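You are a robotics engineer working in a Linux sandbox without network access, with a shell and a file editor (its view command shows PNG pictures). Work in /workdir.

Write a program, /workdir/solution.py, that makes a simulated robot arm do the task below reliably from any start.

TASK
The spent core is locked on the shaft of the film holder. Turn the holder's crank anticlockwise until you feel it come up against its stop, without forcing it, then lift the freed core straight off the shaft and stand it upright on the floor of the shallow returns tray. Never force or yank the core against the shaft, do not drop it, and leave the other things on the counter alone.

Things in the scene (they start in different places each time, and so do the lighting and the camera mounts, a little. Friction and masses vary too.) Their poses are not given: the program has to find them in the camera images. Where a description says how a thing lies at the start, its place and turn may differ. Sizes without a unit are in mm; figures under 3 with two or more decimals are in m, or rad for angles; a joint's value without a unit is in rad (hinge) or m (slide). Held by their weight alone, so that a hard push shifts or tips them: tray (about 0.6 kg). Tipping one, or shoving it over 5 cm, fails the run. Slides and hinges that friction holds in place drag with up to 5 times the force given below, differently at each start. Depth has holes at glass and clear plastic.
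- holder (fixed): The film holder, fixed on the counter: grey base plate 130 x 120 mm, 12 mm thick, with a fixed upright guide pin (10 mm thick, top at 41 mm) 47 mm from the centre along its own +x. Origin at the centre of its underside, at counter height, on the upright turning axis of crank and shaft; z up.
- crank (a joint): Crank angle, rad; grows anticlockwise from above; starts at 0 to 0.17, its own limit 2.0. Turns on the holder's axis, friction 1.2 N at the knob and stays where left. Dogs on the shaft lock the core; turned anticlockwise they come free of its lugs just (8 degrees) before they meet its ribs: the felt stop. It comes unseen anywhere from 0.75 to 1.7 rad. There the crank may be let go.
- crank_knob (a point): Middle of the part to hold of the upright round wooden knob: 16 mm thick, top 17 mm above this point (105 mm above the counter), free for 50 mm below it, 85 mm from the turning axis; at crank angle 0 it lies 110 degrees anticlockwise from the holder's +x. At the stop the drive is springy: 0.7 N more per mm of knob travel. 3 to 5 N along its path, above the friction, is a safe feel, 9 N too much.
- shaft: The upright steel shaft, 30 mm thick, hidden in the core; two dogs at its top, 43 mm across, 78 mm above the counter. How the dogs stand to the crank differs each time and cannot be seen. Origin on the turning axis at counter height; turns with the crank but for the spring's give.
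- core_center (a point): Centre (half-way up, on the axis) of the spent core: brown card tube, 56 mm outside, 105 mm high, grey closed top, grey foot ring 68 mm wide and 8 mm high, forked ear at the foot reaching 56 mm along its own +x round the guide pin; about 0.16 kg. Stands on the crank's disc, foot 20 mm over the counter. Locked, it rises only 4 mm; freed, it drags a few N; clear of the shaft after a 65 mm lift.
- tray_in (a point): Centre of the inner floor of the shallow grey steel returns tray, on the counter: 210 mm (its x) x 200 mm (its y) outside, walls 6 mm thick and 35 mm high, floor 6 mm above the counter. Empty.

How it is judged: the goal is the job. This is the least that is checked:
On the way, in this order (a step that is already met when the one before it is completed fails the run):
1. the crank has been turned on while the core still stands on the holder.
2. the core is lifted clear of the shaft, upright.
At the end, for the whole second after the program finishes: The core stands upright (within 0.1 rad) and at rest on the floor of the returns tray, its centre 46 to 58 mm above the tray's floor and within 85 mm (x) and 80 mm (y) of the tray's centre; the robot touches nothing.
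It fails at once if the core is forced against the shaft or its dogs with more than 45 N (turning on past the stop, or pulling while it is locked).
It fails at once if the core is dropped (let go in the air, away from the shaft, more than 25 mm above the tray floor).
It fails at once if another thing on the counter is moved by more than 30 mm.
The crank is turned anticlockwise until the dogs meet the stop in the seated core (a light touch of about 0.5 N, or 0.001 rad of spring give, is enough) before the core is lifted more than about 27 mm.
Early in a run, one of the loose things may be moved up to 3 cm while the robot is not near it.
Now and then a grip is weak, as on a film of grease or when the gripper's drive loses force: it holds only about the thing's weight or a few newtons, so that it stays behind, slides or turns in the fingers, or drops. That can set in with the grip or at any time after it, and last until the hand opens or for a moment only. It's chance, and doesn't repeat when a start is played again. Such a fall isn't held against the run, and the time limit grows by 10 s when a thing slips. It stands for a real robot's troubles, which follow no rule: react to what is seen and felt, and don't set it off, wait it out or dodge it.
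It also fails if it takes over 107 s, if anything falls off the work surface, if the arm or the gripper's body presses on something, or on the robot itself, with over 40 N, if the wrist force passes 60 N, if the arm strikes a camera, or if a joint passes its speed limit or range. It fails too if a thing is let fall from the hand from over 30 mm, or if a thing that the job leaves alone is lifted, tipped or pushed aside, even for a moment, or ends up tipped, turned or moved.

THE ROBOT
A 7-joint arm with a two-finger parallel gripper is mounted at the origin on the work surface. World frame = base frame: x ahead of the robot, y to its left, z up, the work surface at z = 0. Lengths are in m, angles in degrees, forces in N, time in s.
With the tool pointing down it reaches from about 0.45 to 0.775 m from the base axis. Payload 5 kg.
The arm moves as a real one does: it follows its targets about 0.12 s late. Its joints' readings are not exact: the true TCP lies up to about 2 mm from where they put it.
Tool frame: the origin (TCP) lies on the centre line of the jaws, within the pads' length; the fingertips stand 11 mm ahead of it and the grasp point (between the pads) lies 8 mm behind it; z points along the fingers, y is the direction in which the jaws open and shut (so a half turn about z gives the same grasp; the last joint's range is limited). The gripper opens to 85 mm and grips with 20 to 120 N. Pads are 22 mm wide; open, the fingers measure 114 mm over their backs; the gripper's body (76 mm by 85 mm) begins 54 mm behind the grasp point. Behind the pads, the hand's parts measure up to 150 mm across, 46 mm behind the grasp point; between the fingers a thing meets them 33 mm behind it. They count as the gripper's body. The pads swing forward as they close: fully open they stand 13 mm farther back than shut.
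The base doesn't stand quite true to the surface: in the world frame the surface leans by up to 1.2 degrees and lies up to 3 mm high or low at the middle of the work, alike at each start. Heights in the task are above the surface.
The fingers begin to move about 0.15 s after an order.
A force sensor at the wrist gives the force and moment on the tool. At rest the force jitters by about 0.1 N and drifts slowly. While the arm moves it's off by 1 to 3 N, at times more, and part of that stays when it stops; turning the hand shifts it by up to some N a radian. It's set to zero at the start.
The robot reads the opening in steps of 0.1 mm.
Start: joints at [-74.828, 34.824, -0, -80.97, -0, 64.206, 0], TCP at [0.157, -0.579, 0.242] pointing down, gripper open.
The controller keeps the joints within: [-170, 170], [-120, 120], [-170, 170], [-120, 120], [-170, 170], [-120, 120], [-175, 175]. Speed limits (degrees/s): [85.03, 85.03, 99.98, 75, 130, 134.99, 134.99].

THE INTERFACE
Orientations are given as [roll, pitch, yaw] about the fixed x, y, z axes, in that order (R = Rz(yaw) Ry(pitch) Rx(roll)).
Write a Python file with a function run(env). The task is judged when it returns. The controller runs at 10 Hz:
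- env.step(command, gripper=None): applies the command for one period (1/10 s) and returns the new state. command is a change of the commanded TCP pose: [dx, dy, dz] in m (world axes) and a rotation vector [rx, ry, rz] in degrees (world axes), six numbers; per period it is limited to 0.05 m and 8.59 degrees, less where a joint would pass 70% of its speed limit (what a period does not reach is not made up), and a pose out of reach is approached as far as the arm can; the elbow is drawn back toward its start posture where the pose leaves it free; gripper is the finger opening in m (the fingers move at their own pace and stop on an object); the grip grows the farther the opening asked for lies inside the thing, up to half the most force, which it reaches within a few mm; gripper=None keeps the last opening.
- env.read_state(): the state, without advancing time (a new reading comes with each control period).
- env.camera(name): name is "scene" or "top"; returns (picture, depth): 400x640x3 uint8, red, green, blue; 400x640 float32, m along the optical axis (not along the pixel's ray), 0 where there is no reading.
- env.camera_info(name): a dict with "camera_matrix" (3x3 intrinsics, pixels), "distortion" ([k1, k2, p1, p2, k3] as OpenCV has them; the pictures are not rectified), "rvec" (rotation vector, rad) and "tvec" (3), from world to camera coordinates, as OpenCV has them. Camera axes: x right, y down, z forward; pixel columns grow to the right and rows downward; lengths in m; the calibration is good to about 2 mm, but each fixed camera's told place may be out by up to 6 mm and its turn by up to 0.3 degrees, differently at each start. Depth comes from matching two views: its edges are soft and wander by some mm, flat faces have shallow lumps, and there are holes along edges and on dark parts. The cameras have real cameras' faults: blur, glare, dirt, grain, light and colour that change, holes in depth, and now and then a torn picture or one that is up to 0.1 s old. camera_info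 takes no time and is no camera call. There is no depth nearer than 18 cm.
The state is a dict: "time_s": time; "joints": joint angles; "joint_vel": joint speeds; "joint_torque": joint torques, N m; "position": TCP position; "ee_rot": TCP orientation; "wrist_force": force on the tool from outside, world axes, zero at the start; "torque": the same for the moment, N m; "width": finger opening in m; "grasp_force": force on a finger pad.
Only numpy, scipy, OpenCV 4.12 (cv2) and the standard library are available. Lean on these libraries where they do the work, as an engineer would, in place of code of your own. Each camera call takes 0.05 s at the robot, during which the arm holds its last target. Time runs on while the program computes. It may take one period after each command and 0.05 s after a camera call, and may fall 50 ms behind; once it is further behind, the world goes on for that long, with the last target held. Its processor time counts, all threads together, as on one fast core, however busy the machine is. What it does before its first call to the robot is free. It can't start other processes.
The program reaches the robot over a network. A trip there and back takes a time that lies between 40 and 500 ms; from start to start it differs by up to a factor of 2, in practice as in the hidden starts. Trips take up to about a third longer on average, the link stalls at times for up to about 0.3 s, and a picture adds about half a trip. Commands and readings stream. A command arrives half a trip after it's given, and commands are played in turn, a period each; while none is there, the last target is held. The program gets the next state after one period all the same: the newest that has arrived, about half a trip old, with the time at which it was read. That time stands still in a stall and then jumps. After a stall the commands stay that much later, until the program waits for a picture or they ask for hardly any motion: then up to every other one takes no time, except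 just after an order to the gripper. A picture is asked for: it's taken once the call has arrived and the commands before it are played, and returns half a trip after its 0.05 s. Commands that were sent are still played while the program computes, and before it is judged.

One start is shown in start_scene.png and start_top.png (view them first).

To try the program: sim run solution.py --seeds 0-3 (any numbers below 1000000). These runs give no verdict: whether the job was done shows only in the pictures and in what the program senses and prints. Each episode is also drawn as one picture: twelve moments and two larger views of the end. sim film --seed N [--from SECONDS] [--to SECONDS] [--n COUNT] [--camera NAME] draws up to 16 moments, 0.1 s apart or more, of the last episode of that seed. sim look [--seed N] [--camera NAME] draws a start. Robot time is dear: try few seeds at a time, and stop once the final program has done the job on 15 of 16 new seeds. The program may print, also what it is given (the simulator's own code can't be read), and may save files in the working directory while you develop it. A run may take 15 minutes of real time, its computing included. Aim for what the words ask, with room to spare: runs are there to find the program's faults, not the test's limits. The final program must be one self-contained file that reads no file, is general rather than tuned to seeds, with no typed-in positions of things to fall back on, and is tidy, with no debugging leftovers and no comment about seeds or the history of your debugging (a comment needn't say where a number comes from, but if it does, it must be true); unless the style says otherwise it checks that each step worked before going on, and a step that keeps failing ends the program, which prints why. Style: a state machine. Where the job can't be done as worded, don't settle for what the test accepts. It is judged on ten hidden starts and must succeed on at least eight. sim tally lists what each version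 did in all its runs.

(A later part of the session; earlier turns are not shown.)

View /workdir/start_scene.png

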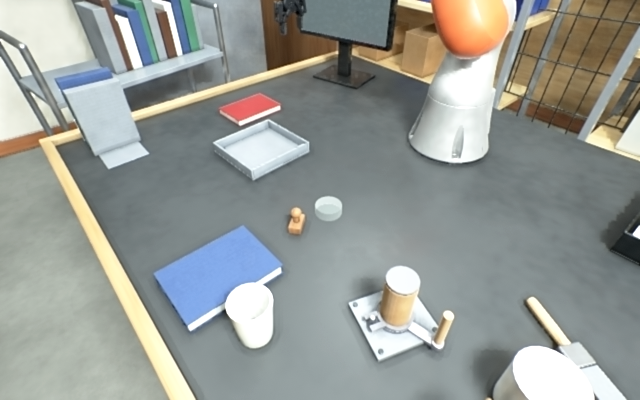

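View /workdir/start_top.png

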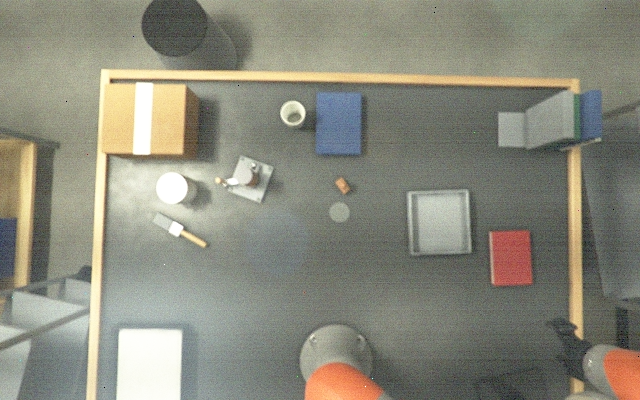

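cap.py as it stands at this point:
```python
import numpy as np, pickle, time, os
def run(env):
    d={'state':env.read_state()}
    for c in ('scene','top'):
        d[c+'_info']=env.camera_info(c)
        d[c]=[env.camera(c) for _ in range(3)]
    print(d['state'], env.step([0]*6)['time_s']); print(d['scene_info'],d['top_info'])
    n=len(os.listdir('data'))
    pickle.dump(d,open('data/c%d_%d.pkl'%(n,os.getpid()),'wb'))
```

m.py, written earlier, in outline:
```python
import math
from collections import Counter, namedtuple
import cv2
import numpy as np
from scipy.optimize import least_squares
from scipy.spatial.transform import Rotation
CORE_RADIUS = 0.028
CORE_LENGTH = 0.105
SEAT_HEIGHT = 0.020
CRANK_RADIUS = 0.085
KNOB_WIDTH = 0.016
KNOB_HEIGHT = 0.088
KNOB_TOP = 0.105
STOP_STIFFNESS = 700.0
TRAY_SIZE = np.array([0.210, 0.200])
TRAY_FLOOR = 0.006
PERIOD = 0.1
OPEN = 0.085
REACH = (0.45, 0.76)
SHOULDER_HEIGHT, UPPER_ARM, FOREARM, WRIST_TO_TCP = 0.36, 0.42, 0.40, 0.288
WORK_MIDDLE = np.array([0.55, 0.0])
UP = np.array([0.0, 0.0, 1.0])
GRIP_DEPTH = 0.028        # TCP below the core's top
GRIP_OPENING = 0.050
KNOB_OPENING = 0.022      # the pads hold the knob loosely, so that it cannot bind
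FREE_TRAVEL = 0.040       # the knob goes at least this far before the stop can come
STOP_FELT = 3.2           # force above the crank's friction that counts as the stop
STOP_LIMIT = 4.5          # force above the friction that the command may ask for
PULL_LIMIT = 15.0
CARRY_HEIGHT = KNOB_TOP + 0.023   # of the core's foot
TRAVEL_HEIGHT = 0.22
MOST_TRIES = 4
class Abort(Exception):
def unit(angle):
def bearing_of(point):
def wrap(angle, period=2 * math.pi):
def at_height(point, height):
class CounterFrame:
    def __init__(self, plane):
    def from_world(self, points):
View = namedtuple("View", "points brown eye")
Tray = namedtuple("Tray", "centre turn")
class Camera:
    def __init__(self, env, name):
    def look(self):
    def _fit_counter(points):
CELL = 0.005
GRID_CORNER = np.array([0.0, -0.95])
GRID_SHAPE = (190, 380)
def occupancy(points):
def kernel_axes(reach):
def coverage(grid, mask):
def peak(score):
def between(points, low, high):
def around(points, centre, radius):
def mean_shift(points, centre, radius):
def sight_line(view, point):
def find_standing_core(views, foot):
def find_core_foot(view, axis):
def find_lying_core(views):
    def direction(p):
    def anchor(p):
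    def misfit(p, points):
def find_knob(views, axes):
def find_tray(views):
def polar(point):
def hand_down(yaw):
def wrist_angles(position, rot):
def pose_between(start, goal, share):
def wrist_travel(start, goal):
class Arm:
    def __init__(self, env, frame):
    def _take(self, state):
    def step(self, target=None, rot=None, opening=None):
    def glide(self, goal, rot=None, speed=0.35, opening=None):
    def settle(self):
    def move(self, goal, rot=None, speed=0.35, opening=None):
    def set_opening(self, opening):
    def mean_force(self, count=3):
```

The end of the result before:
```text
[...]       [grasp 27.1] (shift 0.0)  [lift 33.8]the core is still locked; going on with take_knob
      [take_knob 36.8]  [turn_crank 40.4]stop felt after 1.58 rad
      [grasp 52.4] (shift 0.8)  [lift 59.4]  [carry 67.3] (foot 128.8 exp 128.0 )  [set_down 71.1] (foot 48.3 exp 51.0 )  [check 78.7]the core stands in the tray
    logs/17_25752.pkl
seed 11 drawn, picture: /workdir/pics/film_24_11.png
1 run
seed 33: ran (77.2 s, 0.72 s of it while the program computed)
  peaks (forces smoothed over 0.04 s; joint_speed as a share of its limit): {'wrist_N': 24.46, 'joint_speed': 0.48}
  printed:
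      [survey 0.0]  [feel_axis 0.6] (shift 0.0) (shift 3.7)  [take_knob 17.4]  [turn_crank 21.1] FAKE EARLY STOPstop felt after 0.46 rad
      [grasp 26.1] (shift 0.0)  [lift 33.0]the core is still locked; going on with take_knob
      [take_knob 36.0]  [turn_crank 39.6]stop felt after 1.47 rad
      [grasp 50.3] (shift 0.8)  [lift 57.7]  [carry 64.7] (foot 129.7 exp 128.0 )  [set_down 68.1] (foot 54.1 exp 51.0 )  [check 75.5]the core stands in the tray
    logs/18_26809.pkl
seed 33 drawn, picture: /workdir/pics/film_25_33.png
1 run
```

```bash
cd /workdir; cat base.py arm.py job.py > solution.py; python3 -m pyflakes solution.py 2>&1 | head; awk 'length>120' solution.py; wc -l solution.py; sed -n '/^class Arm/,$p' solution.py
```

```bash
cd /workdir; sim run solution.py --seeds 100-107
```

```text
843 solution.py
class Arm:
    """The robot in the counter's frame: keeps the commanded pose and the newest readings."""

    def __init__(self, env, frame):
        self.env, self.frame = env, frame
        self.opening = OPEN
        self._take(env.read_state())
        self.target, self.target_rot = self.tcp, self.rot

    def _take(self, state):
        to_counter = self.frame.rot.inv()
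        self.time = state["time_s"]
        self.tcp = self.frame.from_world(np.asarray(state["position"], float))
        self.rot = to_counter * Rotation.from_euler("xyz", state["ee_rot"], degrees=True)
        self.force = to_counter.apply(np.array(state["wrist_force"], float))
        self.width = state["width"]
        self.grip = state["grasp_force"]

    def step(self, target=None, rot=None, opening=None):
        """One period toward the given pose and opening; tells whether a new reading came."""
        target = self.target if target is None else target
        rot = self.target_rot if rot is None else rot
        shift = self.frame.rot.apply(target - self.target)
        turn = self.frame.rot.apply((rot * self.target_rot.inv()).as_rotvec(degrees=True))
        self.target, self.target_rot = target, rot
        if opening is not None:
            self.opening = opening
        before = self.time
        self._take(self.env.step([*shift, *turn], gripper=opening))
        return self.time > before

    def glide(self, goal, rot=None, speed=0.35, opening=None):
        """Sends a smooth move that curves round the base; does not wait for the arm."""
        start, rot = (self.target, self.target_rot), self.target_rot if rot is None else rot
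        outward, swing, upward = np.abs(polar(goal) - polar(self.target))
        turn = (rot * self.target_rot.inv()).magnitude()
        duration = max(math.hypot(swing * polar(goal)[0], upward) / speed, outward / min(speed, 0.13),
                       upward / 0.18, (turn + swing) / (4 * speed)) * math.pi / 2
        count = max(3, math.ceil(duration / PERIOD), math.ceil(16 * math.sqrt(np.linalg.norm(goal - self.target))))
        for i in range(1, count + 1):
            share = (1 - math.cos(math.pi * i / count)) / 2
            self.step(*pose_between(start, (goal, rot), share), opening if i == 1 else None)

    def settle(self):
        """Waits until the arm stands still at its target; tells whether it got there."""
        deadline = self.time + 2.5
        while self.time < deadline:
            before = self.tcp
            if (self.step() and np.linalg.norm(self.tcp - self.target) < 0.001
                    and np.linalg.norm(self.tcp - before) < 0.0004
                    and (self.rot * self.target_rot.inv()).magnitude() < 0.005):
                return True
        return False

    def move(self, goal, rot=None, speed=0.35, opening=None):
        """Goes to a pose and makes up what the controller left out on the way."""
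        rot = self.target_rot if rot is None else rot
        for _ in range(2):
            self.glide(goal, rot, speed, opening)
            if self.settle():
                return
            self.target, self.target_rot = self.tcp, self.rot
        if np.linalg.norm(self.tcp - goal) > 0.004:
            raise Abort(f"the arm does not get to {np.round(goal, 3)}")

    def set_opening(self, opening):
        """Moves the free fingers and waits for them."""
        self.step(opening=opening)
        deadline = self.time + 3.0
        while abs(self.width - opening) > 0.0015:
            if self.time > deadline:
                raise Abort("the fingers do not reach their opening")
            self.step()

    def mean_force(self, count=3):
        readings = []
        while len(readings) < count:
            if self.step():
                readings.append(self.force)
        return np.mean(readings, axis=0)


def advance(room, speed):
    """How far to go in this period with this much room left; eases off as the room runs out."""
    return float(np.clip(0.6 * room, 0.0, speed * PERIOD))


# ---------------------------------------------------------------- the job

class Job:
    """The state machine: each state is a method that returns the next state, or None when done."""

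    def __init__(self, env):
        self.env = env
        self.scene, self.top = Camera(env, "scene"), Camera(env, "top")
        self.arm = None
        self.home = None
        self.tray = None
        self.axis = None            # of the holder
        self.first_bearing = None   # of the knob, before any turning
        self.knob_bearing = None
        self.crank_forces = []      # (knob travel, pad force, wrist force) while turning
        self.core_foot = None       # where the core stands before it is grasped
        self.on_shaft = True
        self.fallen = None          # a lying core's middle and direction, and the view from above
        self.hang = None            # TCP above the held core's foot
        self.firm_grip = 0.0
        self.free_force = None      # wrist reading with the hand empty
        self.trouble = ""

    def run(self):
        state, visits = self.survey, Counter()
        while state is not None:
            visits[state.__name__] += 1
            if visits[state.__name__] > MOST_TRIES:
                raise Abort(f"{state.__name__} keeps failing: {self.trouble}")
            state = state()

    def retry(self, state, trouble):
        print(f"{trouble}; going on with {state.__name__}")
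        self.trouble = trouble
        return state

    # ---- helpers

    def look(self):
        return [self.scene.look(), self.top.look()]

    def rise(self, height):
        self.arm.glide(at_height(self.arm.target, max(height, self.arm.target[2])))

    def clear_view(self):
        self.rise(TRAVEL_HEIGHT)
        self.arm.move(*self.home)

    def crank_yaw(self, bearing):
        """The yaw that sets the jaws along the knob's path and spares the last joint all the way."""
        middle = self.first_bearing + 0.85
        outward = bearing_of(self.axis)
        return outward + wrap(middle - outward, math.pi) + bearing - middle

    def on_crank(self, bearing, height=KNOB_HEIGHT - 0.008):
        return self.axis + CRANK_RADIUS * unit(bearing) + height * UP, hand_down(self.crank_yaw(bearing))

    def holding(self):
        return abs(self.arm.width - 2 * CORE_RADIUS) < 0.004

    def grip_firm(self):
        return self.holding() and self.arm.grip > max(15.0, 0.7 * self.firm_grip)

    def in_tray(self, point):
        along = unit(self.tray.turn)[:2]
        offset = point[:2] - self.tray.centre
        return max(abs(offset @ along), abs(offset @ [-along[1], along[0]])) < 0.065

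    def centre_on_core(self, first_opening):
        """Closes gently on the core and centres the jaws on it; tells whether it is there.

        The width at the first touch gives the size of the offset. The core yields at first,
        so the side is taken only from the clear push that comes once its play is used up.
        """
        arm = self.arm
        jaw = arm.target_rot.apply([0.0, 1.0, 0.0])
        self.free_force = arm.mean_force(2)
        arm.step(opening=first_opening)
        deadline = arm.time + 12.0
        touch_width = None
        while True:
            push = (arm.force - self.free_force) @ jaw
            if touch_width is None and (arm.grip > 0.1 or abs(push) > 1.5):
                touch_width = arm.width + 0.0004
            if arm.grip > abs(push) + 2.0:    # both pads bear on it
                offset = 0.0
                break
            if abs(push) > 1.5:
                offset = math.copysign(max(min(touch_width, arm.width + 0.003) / 2 - CORE_RADIUS, 0.0), push)
                break
            if arm.width < 2 * CORE_RADIUS - 0.0015 or arm.time > deadline:
                return False
            lead = 0.004 if touch_width is None else 0.002
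            room = arm.opening - max(arm.width - lead, 2 * CORE_RADIUS - 0.002)
            arm.step(opening=arm.opening - advance(room, 0.008))
        arm.step(opening=touch_width)
        arm.step(arm.target + offset * jaw)
        return True

    def close_on_core(self, first_opening):
        """Centres the jaws on the core and grips it; tells whether the grip is firm."""
        arm = self.arm
        if not self.centre_on_core(first_opening):
            return False
        arm.settle()
        # The pads swing forward as they tighten; rising a little keeps them from pressing the core down.
        arm.step(opening=GRIP_OPENING)
        arm.step(arm.target + 0.0004 * UP)
        self.firm_grip, steady = 0.0, 0
        deadline = arm.time + 2.0
        while steady < 3 and arm.time < deadline:
            arm.step()
            self.firm_grip = max(self.firm_grip, arm.grip)
            steady = steady + 1 if self.grip_firm() else 0
        return self.grip_firm()

    def tray_spot(self):
        return np.clip(np.linalg.norm(self.tray.centre), *REACH) * unit(bearing_of(self.tray.centre))

    def plan_righting(self, spot, toward_top):
        """A slanted grip on the lying core, and the hand's turn that holds it upright over the tray."""
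        jaw = np.cross(toward_top, UP)
        jaw /= np.linalg.norm(jaw)
        upright = Rotation.from_rotvec(jaw * math.acos(toward_top[2]))
        here = self.arm.target, self.arm.target_rot
        over_core, over_tray = at_height(spot, TRAVEL_HEIGHT), at_height(self.tray_spot(), TRAVEL_HEIGHT)
        for slant in np.radians([45, 35, 25]):
            fingers = Rotation.from_rotvec(-jaw * slant).apply(-UP)
            plans = []
            for side in (jaw, -jaw):
                grip = Rotation.from_matrix(np.c_[np.cross(side, fingers), side, fingers])
                way = wrist_travel(here, (over_core, grip)) + wrist_travel((over_core, grip), (spot, grip))
                if way == math.inf:
                    continue
                for yaw in np.radians(np.arange(-150, 181, 30)):
                    end = Rotation.from_euler("z", yaw) * upright * grip
                    onward = (wrist_travel((over_core, grip), (over_tray, end))
                              + wrist_travel((over_tray, end), (at_height(over_tray, 0.085), end)))
                    if onward < math.inf:
                        plans.append((way + onward, grip, end))
            if plans:
                return min(plans, key=lambda plan: plan[0])[1:]
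        return None

    def measure_hang(self):
        """Looks whether the core has slid down in the fingers."""
        foot = find_core_foot(self.scene.look(), self.arm.target)
        if foot is not None and 0.004 < self.arm.target[2] - foot - self.hang < 0.045:
            self.hang = self.arm.target[2] - foot
            print("the core has slid down in the fingers")

    def lower_onto(self, floor):
        """Lowers the held core until it is felt to stand; tells whether it was."""
        arm = self.arm
        self.measure_hang()
        rest = arm.mean_force(2)
        lowest = floor + CORE_LENGTH - GRIP_DEPTH - 0.009
        deadline = arm.time + 25.0
        while self.holding() and arm.tcp[2] > lowest and arm.time < deadline:
            gap = arm.tcp[2] - self.hang - floor
            if (arm.force - rest)[2] > (3.0 if gap < 0.008 else 12.0):
                return True
            lead = np.clip(gap - 0.005, 0.0008, 0.012)
            arm.step(arm.target - advance(arm.target[2] - arm.tcp[2] + lead, 0.04) * UP)
        return False

    # ---- states

    def survey(self):
        views = self.look()
        if self.arm is None:
            self.arm = Arm(self.env, CounterFrame((self.scene.frame.plane + self.top.frame.plane) / 2))
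            self.home = self.arm.target, self.arm.target_rot
        axes = find_standing_core(views, SEAT_HEIGHT)
        if axes is None:
            return self.retry(self.survey, "the core is not seen on the holder")
        self.knob_bearing = find_knob(views, axes)
        if self.knob_bearing is None:
            return self.retry(self.survey, "the knob is not seen")
        self.tray = find_tray(views)
        if self.tray is None:
            return self.retry(self.survey, "the tray is not seen")
        if self.first_bearing is None:
            self.first_bearing = self.knob_bearing
        self.knob_bearing = self.first_bearing + wrap(self.knob_bearing - self.first_bearing)
        self.axis = at_height(np.mean(axes, axis=0), 0.0)
        return self.feel_axis

    def feel_axis(self):
        """Finds the turning axis exactly by touching the core from two directions."""
        arm = self.arm
        yaw = self.crank_yaw(self.first_bearing)
        top = SEAT_HEIGHT + CORE_LENGTH
        arm.glide(at_height(self.axis, top + 0.04), hand_down(yaw + math.pi / 2), opening=OPEN)
        arm.move(at_height(self.axis, top - GRIP_DEPTH), speed=0.12)
        found = self.centre_on_core(0.078)
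        if found:
            arm.step(opening=OPEN)
            arm.move(arm.target, hand_down(yaw))
            found = self.centre_on_core(0.078)
        arm.set_opening(OPEN)
        if not found:
            self.clear_view()
            return self.retry(self.survey, "the core is not felt where it was seen")
        self.axis = at_height(arm.target, 0.0)
        self.core_foot = at_height(self.axis, SEAT_HEIGHT)
        return self.take_knob

    def take_knob(self):
        arm = self.arm
        self.rise(SEAT_HEIGHT + CORE_LENGTH + 0.03)
        arm.glide(*self.on_crank(self.knob_bearing, arm.target[2]))
        arm.step(opening=0.05)
        arm.move(*self.on_crank(self.knob_bearing), speed=0.12)
        # A little ahead of the knob, so that closing cannot turn the crank backward.
        self.knob_bearing += 0.002 / CRANK_RADIUS
        arm.step(*self.on_crank(self.knob_bearing))
        self.free_force = arm.mean_force(2)
        arm.set_opening(KNOB_OPENING)
        return self.turn_crank

    def turn_crank(self):
        """Turns until the force has risen above the friction felt on the stretch just behind."""
        arm = self.arm
        touched = (self.knob_bearing - self.first_bearing) * CRANK_RADIUS
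        slack = touched
        deadline = arm.time + 45.0
        firm_readings = 0
        fresh = True
        while firm_readings < 2:
            bearing = self.knob_bearing + wrap(bearing_of(arm.tcp - self.axis) - self.knob_bearing)
            travel = (bearing - self.first_bearing) * CRANK_RADIUS
            # The grasp force is the mean of both pads, and only one of them pushes.
            force = np.array([2 * arm.grip, (self.free_force - arm.force) @ unit(bearing + math.pi / 2)])
            behind = [f for s, *f in self.crank_forces if max(0.015, travel - 0.04) < s < travel - 0.012]
            rise = 0.0
            if behind and travel > FREE_TRAVEL:
                pad_rise, wrist_rise = force - np.median(behind, axis=0)
                rise = max(pad_rise, wrist_rise - 1.5, 0.0)
            if fresh:
                firm_readings = firm_readings + 1 if rise > STOP_FELT else 0
                if force[0] > 0.3 or force[1] > 3.0:
                    touched = travel
                    self.crank_forces.append((travel, *force))
            if rise < 0.5:
                slack = travel
            if travel - touched > 0.02 or force.max() > 16.0:
                self.leave_knob(travel - 0.008)
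                self.clear_view()
                return self.retry(self.survey, "the knob is not felt as it should be")
            if travel > 1.95 * CRANK_RADIUS or arm.time > deadline:
                self.leave_knob(travel)
                raise Abort("no stop is felt within the crank's range")
            allowed = max(travel + (STOP_LIMIT - rise) / STOP_STIFFNESS, FREE_TRAVEL)
            room = allowed - (self.knob_bearing - self.first_bearing) * CRANK_RADIUS
            self.knob_bearing += advance(room, 0.016) / CRANK_RADIUS
            fresh = arm.step(*self.on_crank(self.knob_bearing))
        print(f"stop felt after {slack / CRANK_RADIUS:.2f} rad")
        self.leave_knob(max(slack, travel - 0.008) - (KNOB_OPENING - KNOB_WIDTH))
        return self.grasp

    def leave_knob(self, travel):
        """Backs off along the knob's path, which unloads the drive, then lets go and rises."""
        bearing = self.first_bearing + travel / CRANK_RADIUS
        for step_bearing in np.linspace(self.knob_bearing, bearing, 8)[1:]:
            self.arm.step(*self.on_crank(step_bearing))
        self.knob_bearing = bearing
        self.arm.set_opening(0.04)
        self.rise(SEAT_HEIGHT + CORE_LENGTH + 0.03)

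    def grasp(self):
        arm = self.arm
        top = self.core_foot[2] + CORE_LENGTH
        self.rise(top + 0.03)
        arm.move(at_height(self.core_foot, arm.target[2]), opening=OPEN)
        tray = find_tray(self.look())
        if tray is not None and np.linalg.norm(tray.centre - self.tray.centre) < 0.06:
            self.tray = tray
        arm.move(at_height(self.core_foot, top - GRIP_DEPTH), speed=0.12)
        if not self.close_on_core(0.066 if self.on_shaft else 0.078):
            return self.retry(self.recover, "no firm grip on the core")
        self.hang = CORE_LENGTH - GRIP_DEPTH
        return self.lift

    def lift(self):
        """Straight up: slowly while the dogs could still catch, then faster."""
        arm = self.arm
        start = arm.target[2]
        deadline = arm.time + 20.0
        while (foot := arm.tcp[2] - self.hang) < SEAT_HEIGHT + 0.068:
            lifted = arm.tcp[2] - start
            load = arm.force - self.free_force
            if not self.holding():
                return self.retry(self.recover, "the core has slipped from the fingers")
            if load[2] < -PULL_LIMIT and lifted < 0.008 and self.on_shaft:
                arm.move(at_height(arm.target, start))
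                arm.set_opening(OPEN)
                return self.retry(self.take_knob, "the core is still locked")
            if load[2] < -PULL_LIMIT or np.hypot(*load[:2]) > PULL_LIMIT or arm.time > deadline:
                return self.retry(self.put_back, "the core binds")
            if not self.grip_firm() and foot < SEAT_HEIGHT + 0.045:
                return self.retry(self.put_back, "the grip has weakened")
            lead = np.interp(lifted, [0.006, 0.008, 0.014, 0.020], [0.001, 0.003, 0.004, 0.016])
            allowed = max(lifted + lead, 0.003)
            arm.step(arm.target + advance(allowed - (arm.target[2] - start), 0.035) * UP)
        arm.move(at_height(arm.target, CARRY_HEIGHT + self.hang))
        return self.carry

    def put_back(self):
        self.arm.settle()
        if self.arm.target[2] - self.hang > self.core_foot[2] + 0.012:
            self.lower_onto(self.core_foot[2])
        return self.recover

    def carry(self):
        arm = self.arm
        self.measure_hang()
        if CARRY_HEIGHT + self.hang > arm.target[2] + 0.001:
            self.rise(CARRY_HEIGHT + self.hang)
        if self.holding():
            arm.glide(at_height(self.tray_spot(), arm.target[2]))
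        if self.holding():
            arm.move(at_height(arm.target, TRAY_FLOOR + self.hang + 0.045))
        if not self.holding():
            return self.retry(self.recover, "the core has slipped from the fingers")
        return self.set_down

    def set_down(self):
        arm = self.arm
        felt = self.lower_onto(TRAY_FLOOR)
        if self.holding() and (not felt or arm.tcp[2] - self.hang > TRAY_FLOOR + 0.015):
            foot = find_core_foot(self.scene.look(), arm.target)
            if foot is None or foot > TRAY_FLOOR + 0.015:
                raise Abort("the core does not come to rest on the tray's floor")
        arm.set_opening(OPEN)
        self.rise(TRAVEL_HEIGHT)
        arm.settle()
        return self.check

    def check(self):
        axes = find_standing_core([self.scene.look()], TRAY_FLOOR)
        if axes is None or not self.in_tray(axes[0]):
            return self.retry(self.recover, "the core is not seen standing in the tray")
        print("the core stands in the tray")
        return None

    def recover(self):
        """Lets go, finds the core again and takes up the job from there."""
        arm = self.arm
        arm.set_opening(OPEN)
        self.rise(TRAVEL_HEIGHT)
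        arm.settle()
        foot = find_core_foot(self.scene.look(), self.axis)
        self.on_shaft = foot is not None and SEAT_HEIGHT - 0.01 < foot < SEAT_HEIGHT + 0.065
        if self.on_shaft:
            self.core_foot = at_height(self.axis, foot if foot > SEAT_HEIGHT + 0.004 else SEAT_HEIGHT)
            return self.grasp
        self.clear_view()
        views = self.look()
        self.tray = find_tray(views) or self.tray
        lying = find_lying_core(views)
        if lying is not None:
            self.fallen = *lying, views[-1]
            return self.stand_up
        axes = find_standing_core(views, TRAY_FLOOR / 2)
        if axes is None:
            return self.retry(self.recover, "the core is not seen standing or lying anywhere")
        self.core_foot = at_height(np.mean(axes, axis=0), TRAY_FLOOR / 2)
        return self.check if self.in_tray(self.core_foot) else self.grasp

    def stand_up(self):
        """Grips the fallen core aslant near its top and turns it upright on the way to the tray."""
        arm = self.arm
        middle, toward_top, overhead = self.fallen
        spot = middle + 0.028 * toward_top
        jaw = unit(bearing_of(toward_top) + math.pi / 2)
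        offset = between(overhead.points, spot[2] - 0.008, 0.3) - spot
        beside = np.abs(offset @ jaw)
        if ((np.abs(offset @ toward_top) < 0.02) & (beside > 0.044) & (beside < 0.06)).sum() > 20:
            raise Abort("the fallen core lies too close to something for the fingers")
        plan = self.plan_righting(spot, toward_top)
        if plan is None:
            raise Abort("the fallen core lies where the arm cannot stand it up")
        grip, end = plan
        arm.move(at_height(spot, TRAVEL_HEIGHT), grip, speed=0.3)
        arm.move(spot + grip.apply([0.0, 0.0, 0.002]), speed=0.12)
        if not self.close_on_core(0.078):
            return self.retry(self.recover, "no firm grip on the fallen core")
        self.hang = CORE_LENGTH - 0.018
        self.rise(TRAVEL_HEIGHT)
        arm.move(at_height(self.tray_spot(), TRAVEL_HEIGHT), end, speed=0.25)
        return self.carry


def run(env):
    try:
        Job(env).run()
    except Abort as reason:
        print(f"stopped: {reason}")
```

```text
seed 100: ran (79.54 s, 0.71 s of it while the program computed)
  peaks (forces smoothed over 0.04 s; joint_speed as a share of its limit): {'wrist_N': 16.05, 'joint_speed': 0.51}
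  printed:
    stop felt after 1.18 rad
    the grip has weakened; going on with put_back
    the grip has weakened; going on with put_back
    the core has slid down in the fingers
    the core stands in the tray
seed 101: ran (3.69 s, 0.05 s of it while the program computed)
  peaks (forces smoothed over 0.04 s; joint_speed as a share of its limit): {'wrist_N': 0.03, 'joint_speed': 0.0}
  printed:
    the knob is not seen; going on with survey
    the knob is not seen; going on with survey
    the knob is not seen; going on with survey
    the knob is not seen; going on with survey
    stopped: survey keeps failing: the knob is not seen
seed 102: ran (54.51 s, 0.45 s of it while the program computed)
  peaks (forces smoothed over 0.04 s; joint_speed as a share of its limit): {'wrist_N': 22.9, 'joint_speed': 0.47}
  printed:
    stop felt after 0.89 rad
    the core stands in the tray
seed 103: ran (59.18 s, 0.46 s of it while the program computed)
  peaks (forces smoothed over 0.04 s; joint_speed as a share of its limit): {'wrist_N': 16.84, 'joint_speed': 0.48}
  printed:
    stop felt after 1.29 rad
    the core stands in the tray
seed 104: ran (69.63 s, 0.63 s of it while the program computed)
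  peaks (forces smoothed over 0.04 s; joint_speed as a share of its limit): {'wrist_N': 24.01, 'joint_speed': 0.48}
  printed:
    stop felt after 1.33 rad
    no firm grip on the core; going on with recover
    the core has slid down in the fingers
    the core stands in the tray
seed 105: ran (64.1 s, 0.35 s of it while the program computed)
  peaks (forces smoothed over 0.04 s; joint_speed as a share of its limit): {'wrist_N': 15.17, 'joint_speed': 0.52}
  printed:
    stop felt after 1.42 rad
    the core stands in the tray
seed 106: ran (64.09 s, 0.49 s of it while the program computed)
  peaks (forces smoothed over 0.04 s; joint_speed as a share of its limit): {'wrist_N': 17.17, 'joint_speed': 0.5}
  printed:
    stop felt after 1.46 rad
    the core stands in the tray
seed 107: ran (60.19 s, 0.59 s of it while the program computed)
  peaks (forces smoothed over 0.04 s; joint_speed as a share of its limit): {'wrist_N': 12.33, 'joint_speed': 0.49}
  printed:
    stop felt after 1.17 rad
    the core stands in the tray
seed 100 drawn, picture: /workdir/pics/film_33_100.png
seed 102 drawn, picture: /workdir/pics/film_33_102.png
seed 103 drawn, picture: /workdir/pics/film_33_103.png
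seed 104 drawn, picture: /workdir/pics/film_33_104.png
seed 105 drawn, picture: /workdir/pics/film_33_105.png
seed 106 drawn, picture: /workdir/pics/film_33_106.png
seed 107 drawn, picture: /workdir/pics/film_33_107.png
8 run
```

```bash
cd /workdir; sim run cap.py --seeds 101 >/dev/null; f=$(ls -t data/* | head -1); echo $f; cat > v6.py <<'E'
from m import *
import pickle,sys
class Env:
    def __init__(s,d): s.d=d; s.k=0
    def camera_info(s,n): return s.d[n+'_info']
    def camera(s,n): return s.d[n][s.k]
e=Env(pickle.load(open(sys.argv[1],'rb')))
v=[Camera(e,n).look() for n in('scene','top')]
a=find_standing_core(v,.02);print(a)
ims=[]
for V,c in zip(v,a or [None]*2):
    im=np.zeros((400,640,3),'u1')
    for P,col in((V.points,(200,200,200)),(V.brown,(0,140,255))):
        for p in around(between(P,.05,.14),c,.14): cv2.circle(im,(int(320-(p[1]-c[1])*1400),int(200-(p[0]-c[0])*1400)),1,col,-1)
    cv2.circle(im,(320,200),119,(0,255,0));ims.append(im)
cv2.imwrite('a.png',np.vstack([np.hstack([e.d['scene'][0][0],e.d['top'][0][0]])[...,::-1],np.hstack(ims)]))
E
cat base.py arm.py > m.py; python3 v6.py $f;  python3 -c "
import cv2,numpy as np
t=[cv2.imread('pics/film_33_%d.png'%s)[675:,600:] for s in (100,102,103,104,105,106,107,107)]
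cv2.imwrite('b.png',cv2.resize(np.vstack([np.hstack(t[:4]),np.hstack(t[4:])]),None,fx=.8,fy=.8,interpolation=cv2.INTER_AREA))"
```

View /workdir/a.png

View /workdir/b.png

View /workdir/pics/film_33_100.png

```text
data/c6_3836.pkl
[array([ 0.47512348, -0.1416149 ]), array([ 0.47318865, -0.14423603])]
```

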